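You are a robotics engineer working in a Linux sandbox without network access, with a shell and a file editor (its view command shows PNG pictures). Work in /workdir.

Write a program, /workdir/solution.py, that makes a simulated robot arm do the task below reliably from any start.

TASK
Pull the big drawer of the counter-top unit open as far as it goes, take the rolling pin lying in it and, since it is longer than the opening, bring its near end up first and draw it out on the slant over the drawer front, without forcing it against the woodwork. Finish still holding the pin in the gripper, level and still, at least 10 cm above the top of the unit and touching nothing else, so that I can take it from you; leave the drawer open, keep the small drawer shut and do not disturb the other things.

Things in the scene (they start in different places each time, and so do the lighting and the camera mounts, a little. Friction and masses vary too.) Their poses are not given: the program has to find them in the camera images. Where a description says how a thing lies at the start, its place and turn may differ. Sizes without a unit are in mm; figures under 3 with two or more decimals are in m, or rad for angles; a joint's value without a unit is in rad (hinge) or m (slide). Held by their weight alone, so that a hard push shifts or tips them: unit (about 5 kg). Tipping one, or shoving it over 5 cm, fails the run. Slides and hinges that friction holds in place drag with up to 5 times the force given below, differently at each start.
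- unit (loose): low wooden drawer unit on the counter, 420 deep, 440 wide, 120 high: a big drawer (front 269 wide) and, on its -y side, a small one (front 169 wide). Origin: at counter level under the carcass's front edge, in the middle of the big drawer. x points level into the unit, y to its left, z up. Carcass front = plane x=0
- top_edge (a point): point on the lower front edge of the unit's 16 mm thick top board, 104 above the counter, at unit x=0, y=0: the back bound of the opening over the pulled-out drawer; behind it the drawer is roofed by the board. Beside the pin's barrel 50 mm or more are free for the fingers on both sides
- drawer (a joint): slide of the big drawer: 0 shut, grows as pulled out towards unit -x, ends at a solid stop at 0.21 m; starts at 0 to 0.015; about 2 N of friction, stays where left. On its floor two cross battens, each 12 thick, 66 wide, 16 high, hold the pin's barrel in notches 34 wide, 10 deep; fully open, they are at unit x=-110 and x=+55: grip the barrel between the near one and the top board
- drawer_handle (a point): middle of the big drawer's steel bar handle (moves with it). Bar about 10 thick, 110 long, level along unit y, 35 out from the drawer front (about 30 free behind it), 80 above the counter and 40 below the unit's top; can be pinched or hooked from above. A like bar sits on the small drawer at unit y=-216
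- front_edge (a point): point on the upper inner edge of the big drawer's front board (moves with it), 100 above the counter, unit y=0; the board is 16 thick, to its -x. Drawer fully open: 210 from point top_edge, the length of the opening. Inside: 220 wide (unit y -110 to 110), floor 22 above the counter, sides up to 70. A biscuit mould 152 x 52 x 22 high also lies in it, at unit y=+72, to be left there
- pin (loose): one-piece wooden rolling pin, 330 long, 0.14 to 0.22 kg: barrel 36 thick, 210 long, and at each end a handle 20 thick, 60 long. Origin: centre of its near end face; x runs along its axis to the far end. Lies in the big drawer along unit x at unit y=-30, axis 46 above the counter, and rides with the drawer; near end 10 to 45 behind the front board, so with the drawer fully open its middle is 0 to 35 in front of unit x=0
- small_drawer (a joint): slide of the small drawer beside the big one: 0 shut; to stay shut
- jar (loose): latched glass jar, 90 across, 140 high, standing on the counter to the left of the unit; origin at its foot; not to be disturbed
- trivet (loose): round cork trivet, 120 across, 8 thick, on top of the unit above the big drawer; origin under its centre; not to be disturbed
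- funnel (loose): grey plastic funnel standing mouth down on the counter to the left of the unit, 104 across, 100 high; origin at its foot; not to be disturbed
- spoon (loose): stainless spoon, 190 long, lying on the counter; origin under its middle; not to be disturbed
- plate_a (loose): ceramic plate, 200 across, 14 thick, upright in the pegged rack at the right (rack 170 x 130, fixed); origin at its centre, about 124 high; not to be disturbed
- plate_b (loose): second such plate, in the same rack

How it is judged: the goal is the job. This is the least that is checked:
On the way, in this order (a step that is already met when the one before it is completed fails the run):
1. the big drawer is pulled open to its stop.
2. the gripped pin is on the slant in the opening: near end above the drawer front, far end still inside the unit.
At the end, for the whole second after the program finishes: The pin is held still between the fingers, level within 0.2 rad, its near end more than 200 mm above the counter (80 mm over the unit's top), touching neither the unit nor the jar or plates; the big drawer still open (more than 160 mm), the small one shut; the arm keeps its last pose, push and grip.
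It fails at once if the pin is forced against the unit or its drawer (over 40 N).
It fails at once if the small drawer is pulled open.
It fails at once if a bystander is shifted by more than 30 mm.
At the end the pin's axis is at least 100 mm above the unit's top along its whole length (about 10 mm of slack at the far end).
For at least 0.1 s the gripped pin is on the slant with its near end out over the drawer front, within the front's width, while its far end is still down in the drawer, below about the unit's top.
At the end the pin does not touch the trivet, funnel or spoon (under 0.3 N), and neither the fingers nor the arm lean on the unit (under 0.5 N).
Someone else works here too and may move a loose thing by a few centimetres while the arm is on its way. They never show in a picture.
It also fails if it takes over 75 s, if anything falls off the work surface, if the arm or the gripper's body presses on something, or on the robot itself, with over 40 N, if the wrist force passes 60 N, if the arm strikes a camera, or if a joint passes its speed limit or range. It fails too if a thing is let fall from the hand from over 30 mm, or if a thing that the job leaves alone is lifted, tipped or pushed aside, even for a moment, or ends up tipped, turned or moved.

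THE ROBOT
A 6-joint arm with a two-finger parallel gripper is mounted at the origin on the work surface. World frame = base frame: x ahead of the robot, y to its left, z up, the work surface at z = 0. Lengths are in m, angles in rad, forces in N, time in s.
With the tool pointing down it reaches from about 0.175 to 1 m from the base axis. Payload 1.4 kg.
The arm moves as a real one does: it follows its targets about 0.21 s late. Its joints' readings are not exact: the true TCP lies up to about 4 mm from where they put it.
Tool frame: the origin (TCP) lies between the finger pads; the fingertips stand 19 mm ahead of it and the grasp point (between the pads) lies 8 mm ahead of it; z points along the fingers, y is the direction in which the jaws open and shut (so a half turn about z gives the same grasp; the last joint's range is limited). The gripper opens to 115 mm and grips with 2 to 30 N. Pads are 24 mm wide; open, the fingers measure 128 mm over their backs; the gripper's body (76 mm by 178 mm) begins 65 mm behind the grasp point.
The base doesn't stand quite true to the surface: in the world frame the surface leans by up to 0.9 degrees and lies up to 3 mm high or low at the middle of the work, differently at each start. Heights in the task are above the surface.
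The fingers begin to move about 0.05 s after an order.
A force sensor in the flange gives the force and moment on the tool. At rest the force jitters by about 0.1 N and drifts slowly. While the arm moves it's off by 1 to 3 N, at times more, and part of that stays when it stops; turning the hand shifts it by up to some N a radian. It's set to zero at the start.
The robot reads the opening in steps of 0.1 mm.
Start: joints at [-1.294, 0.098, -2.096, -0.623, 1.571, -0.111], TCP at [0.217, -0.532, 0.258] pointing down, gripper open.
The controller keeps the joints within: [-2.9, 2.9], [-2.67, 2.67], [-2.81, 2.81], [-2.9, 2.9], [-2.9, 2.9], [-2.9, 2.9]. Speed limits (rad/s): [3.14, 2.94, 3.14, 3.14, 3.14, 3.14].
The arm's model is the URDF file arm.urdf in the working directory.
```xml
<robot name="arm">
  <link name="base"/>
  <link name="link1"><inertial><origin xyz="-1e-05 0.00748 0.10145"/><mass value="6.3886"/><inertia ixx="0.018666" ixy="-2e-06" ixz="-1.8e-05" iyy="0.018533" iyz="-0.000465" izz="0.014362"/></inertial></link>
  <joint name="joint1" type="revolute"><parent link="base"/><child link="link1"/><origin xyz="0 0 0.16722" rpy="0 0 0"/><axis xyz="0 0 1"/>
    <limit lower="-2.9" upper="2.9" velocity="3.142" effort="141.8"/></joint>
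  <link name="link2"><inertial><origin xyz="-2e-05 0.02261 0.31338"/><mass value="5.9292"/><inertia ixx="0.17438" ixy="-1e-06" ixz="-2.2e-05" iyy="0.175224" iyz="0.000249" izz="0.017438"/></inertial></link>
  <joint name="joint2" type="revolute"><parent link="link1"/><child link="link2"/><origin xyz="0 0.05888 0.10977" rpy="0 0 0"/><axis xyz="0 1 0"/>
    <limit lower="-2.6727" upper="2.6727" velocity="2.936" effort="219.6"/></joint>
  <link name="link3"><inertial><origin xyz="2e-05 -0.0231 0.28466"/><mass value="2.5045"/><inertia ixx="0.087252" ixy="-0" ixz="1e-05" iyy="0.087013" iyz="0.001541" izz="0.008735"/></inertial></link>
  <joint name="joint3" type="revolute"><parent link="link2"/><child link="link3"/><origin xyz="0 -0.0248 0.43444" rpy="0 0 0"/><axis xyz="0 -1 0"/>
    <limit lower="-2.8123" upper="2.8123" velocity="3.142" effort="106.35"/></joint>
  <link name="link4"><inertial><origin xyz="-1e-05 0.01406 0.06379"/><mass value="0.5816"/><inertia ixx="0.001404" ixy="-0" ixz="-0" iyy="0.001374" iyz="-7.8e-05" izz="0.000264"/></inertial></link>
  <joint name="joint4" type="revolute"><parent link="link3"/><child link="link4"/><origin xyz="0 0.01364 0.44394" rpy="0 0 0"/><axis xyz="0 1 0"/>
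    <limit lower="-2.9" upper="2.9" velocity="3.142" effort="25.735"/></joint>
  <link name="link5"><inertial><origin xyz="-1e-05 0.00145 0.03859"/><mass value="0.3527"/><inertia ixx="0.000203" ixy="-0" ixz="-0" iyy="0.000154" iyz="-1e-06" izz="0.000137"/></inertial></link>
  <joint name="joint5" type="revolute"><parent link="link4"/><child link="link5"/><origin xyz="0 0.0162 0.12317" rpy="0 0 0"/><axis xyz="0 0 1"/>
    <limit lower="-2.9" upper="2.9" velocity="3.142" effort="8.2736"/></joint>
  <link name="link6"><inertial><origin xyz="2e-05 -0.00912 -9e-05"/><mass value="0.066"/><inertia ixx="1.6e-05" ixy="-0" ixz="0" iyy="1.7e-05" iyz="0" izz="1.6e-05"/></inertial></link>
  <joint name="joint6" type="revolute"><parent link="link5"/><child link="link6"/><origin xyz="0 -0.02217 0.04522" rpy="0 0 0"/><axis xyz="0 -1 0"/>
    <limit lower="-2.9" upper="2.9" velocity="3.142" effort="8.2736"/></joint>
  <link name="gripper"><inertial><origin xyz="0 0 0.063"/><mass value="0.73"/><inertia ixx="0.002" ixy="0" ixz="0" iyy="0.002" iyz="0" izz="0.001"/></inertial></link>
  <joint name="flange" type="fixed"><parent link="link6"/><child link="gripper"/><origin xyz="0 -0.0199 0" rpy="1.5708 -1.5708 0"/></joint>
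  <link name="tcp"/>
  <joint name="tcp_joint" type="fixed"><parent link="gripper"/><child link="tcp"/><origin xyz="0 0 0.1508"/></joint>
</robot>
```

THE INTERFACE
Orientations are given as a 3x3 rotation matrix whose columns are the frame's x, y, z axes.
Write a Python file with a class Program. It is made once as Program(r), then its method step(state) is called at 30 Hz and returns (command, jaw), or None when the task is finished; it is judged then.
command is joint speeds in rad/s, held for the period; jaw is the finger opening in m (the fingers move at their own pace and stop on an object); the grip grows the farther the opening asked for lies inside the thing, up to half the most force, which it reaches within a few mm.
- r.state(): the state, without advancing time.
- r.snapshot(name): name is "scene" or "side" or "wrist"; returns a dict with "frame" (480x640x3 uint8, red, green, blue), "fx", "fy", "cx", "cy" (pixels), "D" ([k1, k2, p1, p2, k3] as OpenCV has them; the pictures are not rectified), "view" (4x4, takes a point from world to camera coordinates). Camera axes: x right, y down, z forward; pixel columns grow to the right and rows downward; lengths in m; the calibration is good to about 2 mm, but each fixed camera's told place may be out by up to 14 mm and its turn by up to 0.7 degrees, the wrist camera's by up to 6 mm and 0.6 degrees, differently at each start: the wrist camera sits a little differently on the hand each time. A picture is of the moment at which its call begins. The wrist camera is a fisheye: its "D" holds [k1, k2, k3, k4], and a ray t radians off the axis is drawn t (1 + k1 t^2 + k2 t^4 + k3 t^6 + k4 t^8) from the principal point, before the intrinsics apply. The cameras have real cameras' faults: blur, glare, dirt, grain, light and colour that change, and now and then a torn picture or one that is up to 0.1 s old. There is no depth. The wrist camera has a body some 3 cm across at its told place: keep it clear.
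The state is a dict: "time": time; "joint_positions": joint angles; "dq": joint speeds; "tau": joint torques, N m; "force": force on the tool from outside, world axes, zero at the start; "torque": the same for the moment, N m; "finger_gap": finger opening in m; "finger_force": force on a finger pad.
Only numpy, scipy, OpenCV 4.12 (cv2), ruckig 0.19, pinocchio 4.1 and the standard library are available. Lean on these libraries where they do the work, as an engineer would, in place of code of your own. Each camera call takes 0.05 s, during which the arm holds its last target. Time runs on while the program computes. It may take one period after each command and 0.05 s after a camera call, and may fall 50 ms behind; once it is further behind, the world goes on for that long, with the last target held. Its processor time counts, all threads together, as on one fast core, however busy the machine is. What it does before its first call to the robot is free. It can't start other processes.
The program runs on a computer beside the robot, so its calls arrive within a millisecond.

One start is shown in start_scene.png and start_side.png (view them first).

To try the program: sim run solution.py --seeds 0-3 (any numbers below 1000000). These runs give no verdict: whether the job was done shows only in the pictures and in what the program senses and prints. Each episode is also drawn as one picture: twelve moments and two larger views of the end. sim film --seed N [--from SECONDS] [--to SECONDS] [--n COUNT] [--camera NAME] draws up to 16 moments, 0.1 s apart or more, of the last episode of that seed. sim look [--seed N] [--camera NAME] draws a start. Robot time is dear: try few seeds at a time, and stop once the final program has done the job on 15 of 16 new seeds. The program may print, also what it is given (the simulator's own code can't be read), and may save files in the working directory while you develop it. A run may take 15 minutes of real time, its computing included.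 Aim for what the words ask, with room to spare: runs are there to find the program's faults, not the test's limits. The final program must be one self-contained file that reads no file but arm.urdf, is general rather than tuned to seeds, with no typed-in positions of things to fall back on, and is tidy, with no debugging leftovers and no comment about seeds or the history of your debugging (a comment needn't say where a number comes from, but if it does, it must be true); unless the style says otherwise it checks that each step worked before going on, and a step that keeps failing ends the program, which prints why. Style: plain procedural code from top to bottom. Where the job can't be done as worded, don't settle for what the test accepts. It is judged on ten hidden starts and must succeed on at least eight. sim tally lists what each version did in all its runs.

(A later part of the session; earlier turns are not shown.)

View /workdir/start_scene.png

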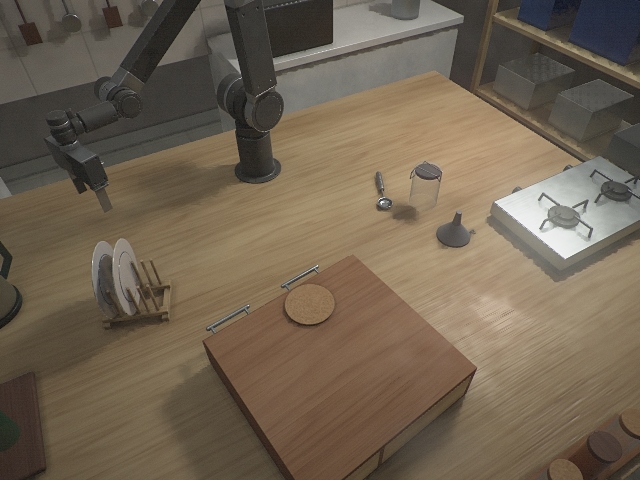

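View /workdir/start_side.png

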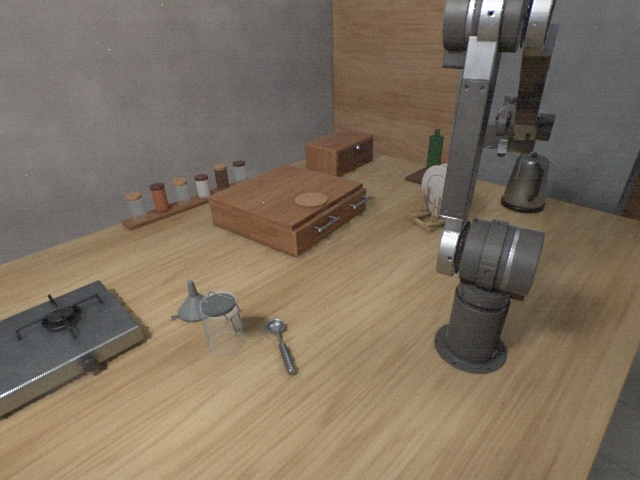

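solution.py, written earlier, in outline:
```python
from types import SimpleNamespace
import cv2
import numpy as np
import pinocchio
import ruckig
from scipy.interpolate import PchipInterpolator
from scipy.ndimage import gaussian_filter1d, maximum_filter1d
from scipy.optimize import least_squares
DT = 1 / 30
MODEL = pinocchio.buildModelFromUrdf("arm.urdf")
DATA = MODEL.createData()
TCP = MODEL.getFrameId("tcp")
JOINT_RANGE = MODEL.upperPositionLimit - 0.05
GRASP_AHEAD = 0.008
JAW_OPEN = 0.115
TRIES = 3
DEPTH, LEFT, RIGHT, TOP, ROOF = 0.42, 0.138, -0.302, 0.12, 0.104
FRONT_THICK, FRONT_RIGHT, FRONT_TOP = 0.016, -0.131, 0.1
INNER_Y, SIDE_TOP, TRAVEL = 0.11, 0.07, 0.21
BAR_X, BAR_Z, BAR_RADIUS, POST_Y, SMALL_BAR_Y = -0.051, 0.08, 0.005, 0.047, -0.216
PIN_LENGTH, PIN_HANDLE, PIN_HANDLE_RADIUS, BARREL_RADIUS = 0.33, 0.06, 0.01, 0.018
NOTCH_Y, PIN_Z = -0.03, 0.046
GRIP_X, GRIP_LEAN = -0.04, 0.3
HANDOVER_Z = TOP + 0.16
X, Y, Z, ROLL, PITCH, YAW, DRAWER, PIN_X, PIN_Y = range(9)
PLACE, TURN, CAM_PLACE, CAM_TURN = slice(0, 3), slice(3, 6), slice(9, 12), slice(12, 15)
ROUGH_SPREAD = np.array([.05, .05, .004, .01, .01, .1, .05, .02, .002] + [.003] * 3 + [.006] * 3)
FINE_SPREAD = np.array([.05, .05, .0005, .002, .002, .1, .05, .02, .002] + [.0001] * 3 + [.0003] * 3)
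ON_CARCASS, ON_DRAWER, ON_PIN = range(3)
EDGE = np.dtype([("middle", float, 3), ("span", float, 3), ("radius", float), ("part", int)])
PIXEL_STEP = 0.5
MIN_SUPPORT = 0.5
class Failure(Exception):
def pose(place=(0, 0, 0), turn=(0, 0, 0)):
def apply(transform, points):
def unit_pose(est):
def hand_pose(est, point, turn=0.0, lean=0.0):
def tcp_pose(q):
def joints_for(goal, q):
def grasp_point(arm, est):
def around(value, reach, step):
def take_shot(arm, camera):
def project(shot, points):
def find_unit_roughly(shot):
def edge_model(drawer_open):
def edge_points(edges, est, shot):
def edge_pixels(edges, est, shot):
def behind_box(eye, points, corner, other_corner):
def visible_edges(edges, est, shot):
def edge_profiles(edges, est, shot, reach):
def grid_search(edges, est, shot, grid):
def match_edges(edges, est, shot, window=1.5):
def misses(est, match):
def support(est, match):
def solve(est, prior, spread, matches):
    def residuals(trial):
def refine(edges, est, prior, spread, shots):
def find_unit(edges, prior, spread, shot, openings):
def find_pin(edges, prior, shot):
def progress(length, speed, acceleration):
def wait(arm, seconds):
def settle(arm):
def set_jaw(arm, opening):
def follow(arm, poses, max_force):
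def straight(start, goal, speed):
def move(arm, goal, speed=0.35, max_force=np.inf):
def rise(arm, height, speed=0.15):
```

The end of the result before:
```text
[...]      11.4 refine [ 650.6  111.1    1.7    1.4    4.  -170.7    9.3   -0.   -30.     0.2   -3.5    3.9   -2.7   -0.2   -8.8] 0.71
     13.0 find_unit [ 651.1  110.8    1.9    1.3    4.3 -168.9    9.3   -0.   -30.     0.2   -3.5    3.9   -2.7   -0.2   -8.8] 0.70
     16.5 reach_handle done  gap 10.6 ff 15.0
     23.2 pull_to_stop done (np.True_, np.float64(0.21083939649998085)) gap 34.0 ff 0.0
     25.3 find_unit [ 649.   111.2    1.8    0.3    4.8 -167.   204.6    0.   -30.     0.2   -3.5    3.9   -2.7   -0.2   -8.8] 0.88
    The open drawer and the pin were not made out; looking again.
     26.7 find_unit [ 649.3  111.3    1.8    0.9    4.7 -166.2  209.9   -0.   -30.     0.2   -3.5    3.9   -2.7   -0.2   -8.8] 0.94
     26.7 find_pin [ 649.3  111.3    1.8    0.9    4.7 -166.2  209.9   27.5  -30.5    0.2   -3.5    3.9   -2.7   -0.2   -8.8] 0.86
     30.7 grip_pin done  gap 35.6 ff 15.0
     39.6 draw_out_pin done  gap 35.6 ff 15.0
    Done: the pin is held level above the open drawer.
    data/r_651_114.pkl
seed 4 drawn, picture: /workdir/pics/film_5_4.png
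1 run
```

View /workdir/pics/film_5_4.png

```bash
cd /workdir; python3 -c "import matplotlib" ; cat > show.py <<'E'
from solution import *
import pickle,sys
np.set_printoptions(precision=1,suppress=True,linewidth=200)
def load(f):
    L=pickle.load(open(f,'rb'));L['shots']=[SimpleNamespace(**{**d,'image':np.float32(d['image'])}) for d in L['shots']];L['tr']=np.array(L['tr']);return L
def draw(E,x,shot,z=1.5):
    I=cv2.resize(shot.image[...,::-1],None,fx=z,fy=z,interpolation=cv2.INTER_CUBIC)
    I=np.clip(I*(170/np.percentile(I,80)),0,255).astype(np.uint8)
    if E is None:return I[:int(380*z)]
    m=match_edges(E,x,shot);e=misses(x,m)
    for p,n,ee,w in zip(edge_pixels(m.edges,x,shot),m.normals,e,m.weights):
        t=n[::-1]*(1,-1)*3
        cv2.line(I,tuple((((p-t+.5)*z-.5)*16).astype(int)),tuple((((p+t+.5)*z-.5)*16).astype(int)),(0,255,0) if abs(ee)<1.3 and w>.2 else (255,0,0),1,cv2.LINE_AA,4)
    return I[:int(380*z)]
def sheet(o,n=2):
    while len(o)%n:o.append(o[0]*0)
    cv2.imwrite('m.png',np.vstack([np.hstack(o[i:i+n]) for i in range(0,len(o),n)]))
def trace(L,t0,t1,k):
    U=unit_pose(L['fits'][-1][2]);T=L['tr'];T=T[(T[:,0]>t0)&(T[:,0]<t1)]
    for r in T[::k]:
        print('%.2f'%r[0],apply(np.linalg.inv(U)@tcp_pose(r[1:7]),np.array([0,0,.008]))*1000,apply(np.linalg.inv(U)@tcp_pose(r[15:21]),np.array([0,0,.008]))*1000,(r[7:10]-T[0,7:10])@U[:3,:3],(r[10:13]-T[0,10:13])@U[:3,:3]*10,'%.1f %.1f'%(r[13]*1000,r[14]))
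if __name__=='__main__':
    L=load(sys.argv[1])
    sheet([draw(edge_model(n=='find_pin'),x,L['shots'][i]) for n,i,x,_ in L['fits'] if n!='refine'])
E
python3 show.py data/r_651_114.pkl; python3 -c "
from show import *
L=load('data/r_651_114.pkl');trace(L,15,21,6);trace(L,20.5,22.6,2);print();trace(L,29,39.6,8)"
```

View /workdir/m.png

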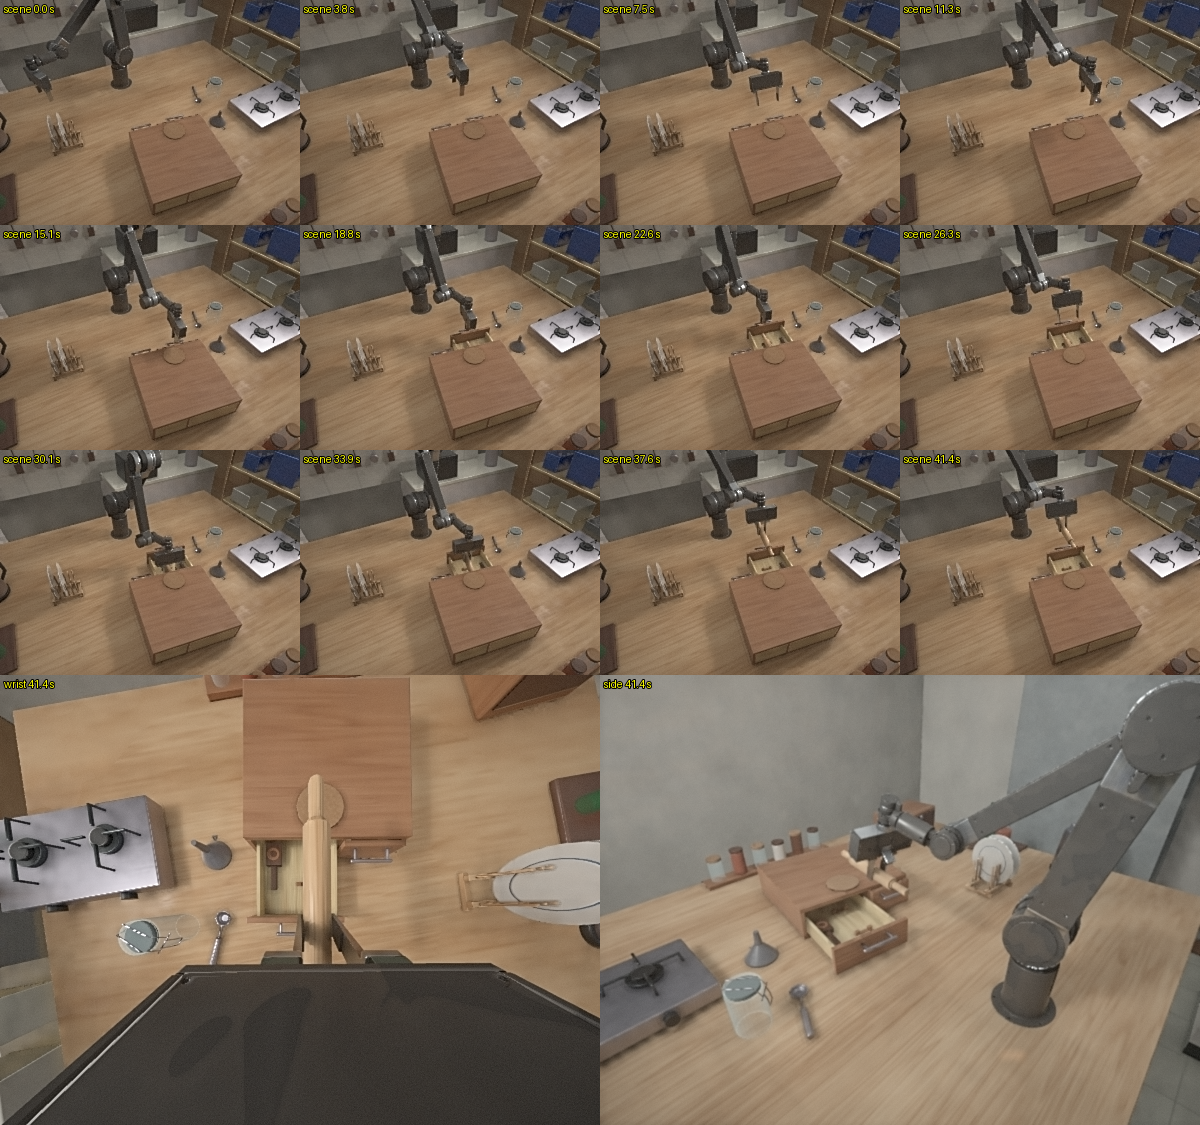

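```text
15.03 [-59.   -0.3 119.4] [-58.5  -0.1 110.9] [0. 0. 0.] [0. 0. 0.] 34.0 0.0
15.22 [-59.   -0.3 109.7] [-58.5  -0.1 101. ] [-0.5  0.9 -0. ] [ 0.3 -0.  -0.1] 34.0 0.0
15.43 [-58.9  -0.3  99.9] [-58.5  -0.1  91.1] [-0.6  1.2  0.8] [ 0.3  0.  -0.1] 34.0 0.0
15.62 [-59.   -0.3  90. ] [-58.5  -0.   82.5] [-1.1  0.9  0.2] [ 0.2 -0.  -0.2] 34.0 0.0
15.82 [-59.2  -0.4  81.9] [-58.5  -0.   80.1] [-1.   0.6  0.1] [ 0.   0.1 -0.1] 34.0 0.0
16.02 [-59.   -0.4  79.6] [-58.5  -0.   80.1] [-0.8  0.5  0. ] [ 0.2  0.  -0. ] 34.0 0.0
16.23 [-58.8  -0.3  79.5] [-58.5  -0.   80.1] [-1.   1.   0.2] [ 0.2  0.1 -0.1] 21.8 0.0
16.43 [-58.7  -0.3  79.4] [-58.5  -0.   80.1] [-1.   0.1  1.9] [-0.2  0.3  0.2] 10.6 15.0
16.62 [-58.8  -0.4  79.2] [-58.5  -0.   80.1] [-0.2  0.3  0.1] [ 0.1  0.1 -0. ] 13.3 0.0
16.82 [-59.   -0.4  78.9] [-58.5  -0.   80.1] [-0.7  0.5  0.1] [ 0.1 -0.  -0. ] 14.0 0.0
17.02 [-59.2  -0.4  78.8] [-61.   -0.   80.1] [-0.7  0.6  0.1] [ 0.1  0.  -0.1] 14.0 0.0
17.23 [-62.4  -0.7  78.2] [-73.8  -0.   80.1] [ 6.1  1.6 -3.7] [  2.5 -10.3   0.1] 14.1 2.9
17.43 [-74.6  -0.6  78.2] [-89.8   0.   80. ] [ 6.1  2.3 -4.7] [  3.1 -10.5   0. ] 14.1 3.0
17.62 [-90.1  -0.5  78.2] [-105.8    0.1   80. ] [ 5.9  2.1 -5.2] [  3.4 -10.2   0. ] 14.1 3.0
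17.82 [-106.1   -0.4   78.3] [-121.8    0.1   80. ] [ 5.9  2.3 -4.4] [  3.7 -10.3   0. ] 14.1 3.0
18.02 [-122.1   -0.4   78.3] [-137.8    0.2   80. ] [ 6.   2.5 -4.9] [  3.8 -10.2   0.1] 14.1 3.0
18.23 [-138.2   -0.3   78.3] [-153.8    0.2   80. ] [ 6.5  3.2 -6.3] [  4.4 -10.2   0.1] 14.1 3.0
18.43 [-154.2   -0.2   78.3] [-169.8    0.3   80. ] [ 5.7  3.4 -6. ] [  4.8 -10.2   0.1] 14.1 3.0
18.62 [-170.2   -0.2   78.4] [-185.8    0.3   80. ] [ 5.9  3.4 -6.5] [  4.3 -10.5   0.1] 14.1 3.0
18.82 [-186.1   -0.1   78.5] [-201.8    0.3   80. ] [ 6.1  3.  -7.8] [  4.5 -10.3   0.1] 14.1 3.0
19.02 [-202.1   -0.1   78.6] [-217.8    0.4   80. ] [ 6.   3.4 -6.1] [  4.1 -10.3   0.1] 14.1 3.0
19.23 [-218.    -0.1   78.6] [-233.8    0.4   80. ] [ 5.7  2.9 -6.3] [  3.8 -10.4   0.2] 14.1 3.0
19.43 [-233.8   -0.    78.7] [-246.6    0.5   80. ] [ 5.1  2.7 -6.7] [  4.2 -10.1   0. ] 14.1 2.9
19.62 [-245.5   -0.    78.8] [-249.2    0.5   80. ] [ 5.4  3.6 -5.1] [ 4.5 -9.   0. ] 14.1 2.7
19.82 [-248.9   -0.    78.8] [-249.4    0.5   80. ] [ 4.8  2.6 -5.4] [ 3.4 -9.4  0.1] 14.1 2.8
20.02 [-249.7   -0.    78.8] [-250.7    0.5   80. ] [ 5.6  2.9 -5.7] [ 3.3 -9.7  0.1] 14.1 2.8
20.23 [-250.9   -0.    78.8] [-252.3    0.5   80. ] [ 6.   2.9 -5.7] [ 3.6 -9.7  0.1] 14.1 2.8
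20.43 [-252.5   -0.    78.8] [-253.9    0.5   80. ] [ 6.3  2.8 -5.9] [ 3.7 -9.9 -0. ] 14.1 2.8
20.62 [-254.1   -0.    78.8] [-255.4    0.5   80. ] [ 5.9  2.9 -5.7] [ 3.8 -9.8  0. ] 14.1 2.8
20.82 [-255.7    0.    78.8] [-257.     0.5   80. ] [ 5.7  2.7 -5.6] [ 3.8 -9.7  0.1] 14.1 2.8
20.52 [-253.3   -0.    78.8] [-254.6    0.5   80. ] [0. 0. 0.] [0. 0. 0.] 14.1 2.8
20.59 [-253.8   -0.    78.8] [-255.2    0.5   80. ] [-0.1 -0.3  0.4] [-0.  -0.1 -0.2] 14.1 2.8
20.66 [-254.3    0.    78.8] [-255.7    0.5   80. ] [-0.5 -0.1  0.3] [-0.1  0.1 -0.2] 14.1 2.8
20.73 [-254.9    0.    78.8] [-256.2    0.5   80. ] [-0.6 -0.3  0.2] [-0.   0.1 -0.1] 14.1 2.8
20.79 [-255.4    0.    78.8] [-256.8    0.5   80. ] [-1.  -0.2  0.1] [-0.1  0.1 -0.1] 14.1 2.8
20.86 [-255.9    0.    78.8] [-257.3    0.5   80. ] [-0.2  0.1  0.4] [-0. -0. -0.] 14.1 2.8
20.93 [-256.5    0.    78.8] [-257.8    0.5   80. ] [-0.6 -0.4  0.1] [ 0.   0.1 -0. ] 14.1 2.8
20.99 [-257.     0.    78.8] [-258.4    0.5   80. ] [-0.8 -0.1  0.2] [0.1 0.1 0. ] 14.1 2.8
21.06 [-257.5    0.    78.8] [-258.9    0.5   80. ] [-1.   0.1  0.1] [ 0.   0.3 -0. ] 14.1 2.8
21.12 [-258.1    0.    78.8] [-259.4    0.5   80. ] [-1.5  0.   0.4] [ 0.1  0.3 -0. ] 14.1 2.8
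21.19 [-258.6    0.    78.8] [-260.     0.5   80. ] [-1.3  0.2  0.3] [ 0.2  0.3 -0.1] 14.1 2.8
21.26 [-259.1    0.    78.8] [-260.5    0.5   80. ] [-1.1  0.1  0.2] [ 0.1  0.2 -0. ] 14.1 2.8
21.32 [-259.7    0.    78.8] [-261.     0.5   80. ] [-0.5 -0.5  0.3] [ 0.1  0.2 -0. ] 14.1 2.8
21.39 [-260.2    0.    78.8] [-261.5    0.5   80. ] [-1.   0.2  0.4] [ 0.2  0.2 -0. ] 14.1 2.8
21.46 [-260.7    0.    78.8] [-262.1    0.5   80. ] [-0.6  0.1  0.1] [ 0.3  0.1 -0.1] 14.1 2.8
21.52 [-261.2   -0.    78.9] [-262.6    0.5   80. ] [ 1.2 -0.5 -1.8] [-1.  -3.1 -0.1] 14.1 3.8
21.59 [-261.5   -0.3   78.9] [-263.1    0.5   80. ] [ 2.8 -1.7 -2.4] [-3.  -5.9 -0.1] 14.1 4.6
21.66 [-261.8   -0.6   78.9] [-263.7    0.5   80. ] [ 3.7 -2.  -3.3] [-4.3 -7.3 -0.1] 14.1 5.0
21.73 [-262.2   -0.7   78.9] [-263.9    0.5   80. ] [ 4.2 -3.  -3.3] [-5.2 -8.  -0.2] 14.1 5.2
21.79 [-263.3   -0.3   78.7] [-263.2    0.5   80. ] [-5.9 -1.9  6.5] [-3.5  9.6 -0.4] 17.6 0.0
21.86 [-264.3   -0.3   78.5] [-261.5    0.5   80. ] [-6.6 -1.5  5.6] [-3.6  9.8 -0.3] 26.4 0.0
21.93 [-264.4   -0.3   78.6] [-260.2    0.5   80. ] [-6.4 -2.2  6.3] [-3.6  9.7 -0.3] 32.1 0.0
21.99 [-263.9   -0.1   78.9] [-260.     0.5   80. ] [-6.6 -1.8  6.2] [-3.6  9.8 -0.2] 33.6 0.0
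22.06 [-262.7    0.4   79.5] [-260.     0.5   80. ] [-6.2 -1.6  5.8] [-3.6  9.7 -0.2] 33.9 0.0
22.12 [-261.5    0.8   79.9] [-260.     0.5   80. ] [-6.4 -2.3  5.6] [-3.7  9.7 -0.2] 34.0 0.0
22.19 [-260.9    0.8   79.9] [-260.     0.5   80. ] [-6.4 -2.1  5.8] [-3.7  9.8 -0.3] 34.0 0.0
22.26 [-260.8    0.6   79.6] [-260.     0.5   80. ] [-6.2 -1.7  5.8] [-3.6  9.8 -0.3] 34.0 0.0
22.32 [-260.8    0.5   79.4] [-260.     0.5   80.5] [-6.7 -1.8  5.8] [-3.6  9.8 -0.2] 34.0 0.0
22.39 [-260.9    0.3   79.3] [-260.     0.5   82.6] [-6.4 -1.9  6.2] [-3.5  9.8 -0.3] 34.0 0.0
22.46 [-261.1    0.1   79.1] [-260.     0.5   86.9] [-6.9 -1.6  5.7] [-3.6  9.8 -0.3] 34.0 0.0
22.52 [-261.5   -0.1   79.8] [-260.1    0.5   93.8] [-6.7 -1.9  5.2] [-3.7  9.8 -0.3] 34.0 0.0
22.59 [-261.7   -0.3   82.3] [-260.1    0.5  102.5] [-6.3 -2.3  4.4] [-3.7  9.7 -0.2] 34.0 0.0

29.03 [-55.5 -30.4  96.1] [-52.1 -30.5  85.2] [0. 0. 0.] [0. 0. 0.] 70.0 0.0
29.30 [-50.8 -30.4  81.1] [-47.4 -30.5  70. ] [ 0.1 -2.2  0.2] [-0.2 -0.   0. ] 70.0 0.0
29.57 [-46.1 -30.4  65.9] [-42.8 -30.5  54.9] [-0.3 -1.1 -1.1] [-0.2 -0.   0. ] 70.0 0.0
29.83 [-41.9 -30.4  51.5] [-40.1 -30.5  46.2] [ 0.6 -0.7 -0.6] [-0.1 -0.1  0.1] 70.0 0.0
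30.10 [-40.2 -30.4  46.3] [-40.  -30.5  46. ] [-0.2 -0.3 -0.3] [-0.1 -0.   0. ] 70.0 0.0
30.37 [-39.8 -30.4  46.2] [-40.  -30.5  46. ] [-0.1 -0.1 -0.9] [ 0. -0. -0.] 62.5 0.0
30.63 [-39.9 -30.4  45.8] [-40.  -30.5  46. ] [-0.8 -0.1  0.1] [-0.1  0.6 -0. ] 35.6 15.0
30.90 [-39.9 -30.4  45.8] [-40.  -30.5  48.9] [-0.7 -0.   1.3] [-0.3 -0.  -0.1] 35.6 15.0
31.17 [-40.8 -30.6  50.5] [-39.8 -30.5  61.6] [ 0.2 -0.8 -2.6] [-0.1  1.1  0. ] 35.6 15.0
31.43 [-39.8 -30.4  63.6] [-42.7 -30.5  68.3] [-0.1 -0.7 -2.7] [-0.2  0.5  0.1] 35.6 15.0
31.70 [-44.1 -30.3  69.6] [-49.9 -30.5  73.2] [ 0.5 -0.8 -2.5] [-0.2  0.1  0.1] 35.6 15.0
31.97 [-51.1 -30.5  73.9] [-53.4 -30.5  78.3] [ 0.8 -1.  -2.6] [-0.1 -0.1  0.2] 35.6 15.0
32.23 [-54.2 -30.5  78.8] [-55.6 -30.5  83. ] [ 0.8 -1.  -3. ] [-0.1 -0.4  0.2] 35.6 15.0
32.50 [-56.6 -30.5  83.8] [-60.1 -30.5  88. ] [ 0.6 -1.1 -3.2] [-0.1 -1.   0.3] 35.6 15.0
32.77 [-61.9 -30.5  89.5] [-71.1 -30.5  92.9] [ 1.6 -0.4 -2.2] [-0.  -1.4  0.2] 35.6 15.0
33.03 [-74.6 -31.   93.9] [-85.  -30.5  97.8] [ 1.4 -0.7 -3. ] [-0.1 -1.4  0.2] 35.6 15.0
33.30 [-88.  -30.5  98.8] [-97.1 -30.5 102.8] [ 2.  -0.8 -1.8] [-0.1 -1.6  0.3] 35.6 15.0
33.57 [-99.8 -30.4 103.9] [-108.7  -30.5  108. ] [ 1.  -0.2 -2.9] [-0.  -1.7  0.2] 35.6 15.0
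33.83 [-111.4  -30.4  109.2] [-120.3  -30.5  113.2] [ 1.5 -0.5 -2.9] [-0.1 -2.   0.3] 35.6 15.0
34.10 [-123.1  -30.4  114.2] [-132.2  -30.5  117.9] [ 1.8 -0.6 -3.9] [ 0.1 -2.2  0.3] 35.6 15.0
34.37 [-135.1  -30.4  118.7] [-144.7  -30.5  121.7] [ 1.7 -1.1 -3.2] [-0.1 -2.4  0.3] 35.6 15.0
34.63 [-148.4  -30.4  122.4] [-159.9  -30.5  125.7] [ 1.9 -0.9 -1.8] [-0.1 -2.3  0.2] 35.6 15.0
34.90 [-164.2  -30.4  126.8] [-176.7  -30.5  130.8] [ 1.1 -1.4 -2.7] [-0.1 -2.5  0.4] 35.6 15.0
35.17 [-180.5  -30.4  132.2] [-191.7  -30.5  136.6] [ 0.9 -0.6 -2.4] [-0.  -2.3  0.4] 35.6 15.0
35.43 [-194.1  -30.4  138.3] [-201.2  -30.5  142.8] [ 1.4 -1.  -3.1] [ 0.  -2.5  0.2] 35.6 15.0
35.70 [-201.   -30.4  143.7] [-202.8  -30.5  145. ] [ 1.4 -0.5 -3. ] [ 0.1 -2.4  0.2] 35.6 15.0
35.97 [-202.5  -30.4  144.6] [-203.3  -30.5  146.2] [ 1.3 -0.8 -2.6] [ 0.1 -2.5  0.2] 35.6 15.0
36.23 [-204.1  -30.4  147.7] [-206.8  -30.5  155. ] [ 1.9  0.3 -3.6] [-0.  -2.7  0.2] 35.6 15.0
36.50 [-208.4  -30.4  160.2] [-213.2  -30.5  176.3] [ 1.8 -0.8 -3.4] [-0.  -2.6  0.3] 35.6 15.0
36.77 [-214.4  -30.3  183.5] [-218.5  -30.5  200.6] [ 1.6 -0.9 -3.1] [-0.1 -2.1  0.3] 35.6 15.0
37.03 [-218.6  -30.3  205.7] [-220.5  -30.5  219.7] [ 1.2  0.  -3.5] [-0.  -1.6  0.2] 35.6 15.0
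37.30 [-220.3  -30.5  223.5] [-220.1  -30.5  236.7] [-0.3 -1.1 -3.3] [ 0.  -1.1  0.2] 35.6 15.0
37.57 [-219.1  -30.4  240.3] [-217.1  -30.5  251.8] [ 0.2 -0.2 -3.1] [ 0.  -0.7  0.2] 35.6 15.0
37.83 [-215.4  -30.4  255. ] [-211.4  -30.5  264.9] [-0.  -0.6 -2.2] [-0.2 -0.3  0.1] 35.6 15.0
38.10 [-209.   -30.4  267.4] [-203.7  -30.5  274.8] [ 0.3 -1.1 -1.8] [-0.1  0.3  0.1] 35.6 15.0
38.37 [-202.1  -30.4  276.4] [-198.5  -30.5  279.3] [ 0.4 -1.  -2.8] [-0.1  0.8  0.1] 35.6 15.0
38.63 [-198.2  -30.4  279.1] [-197.6  -30.5  280. ] [-0.  -0.3 -2.3] [-0.1  1.1  0. ] 35.6 15.0
38.90 [-197.5  -30.4  279.9] [-197.6  -30.5  280. ] [-0.6 -0.2 -3.2] [0.  1.2 0. ] 35.6 15.0
39.17 [-197.4  -30.4  279.9] [-197.6  -30.5  280. ] [-0.4 -0.5 -3.1] [0.  1.3 0.1] 35.6 15.0
39.43 [-197.4  -30.4  279.9] [-197.6  -30.5  280. ] [-0.4 -0.4 -2.9] [0.1 1.2 0. ] 35.6 15.0
Traceback (most recent call last):
  File "<string>", line 1, in <module>
    import matplotlib
ModuleNotFoundError: No module named 'matplotlib'
```

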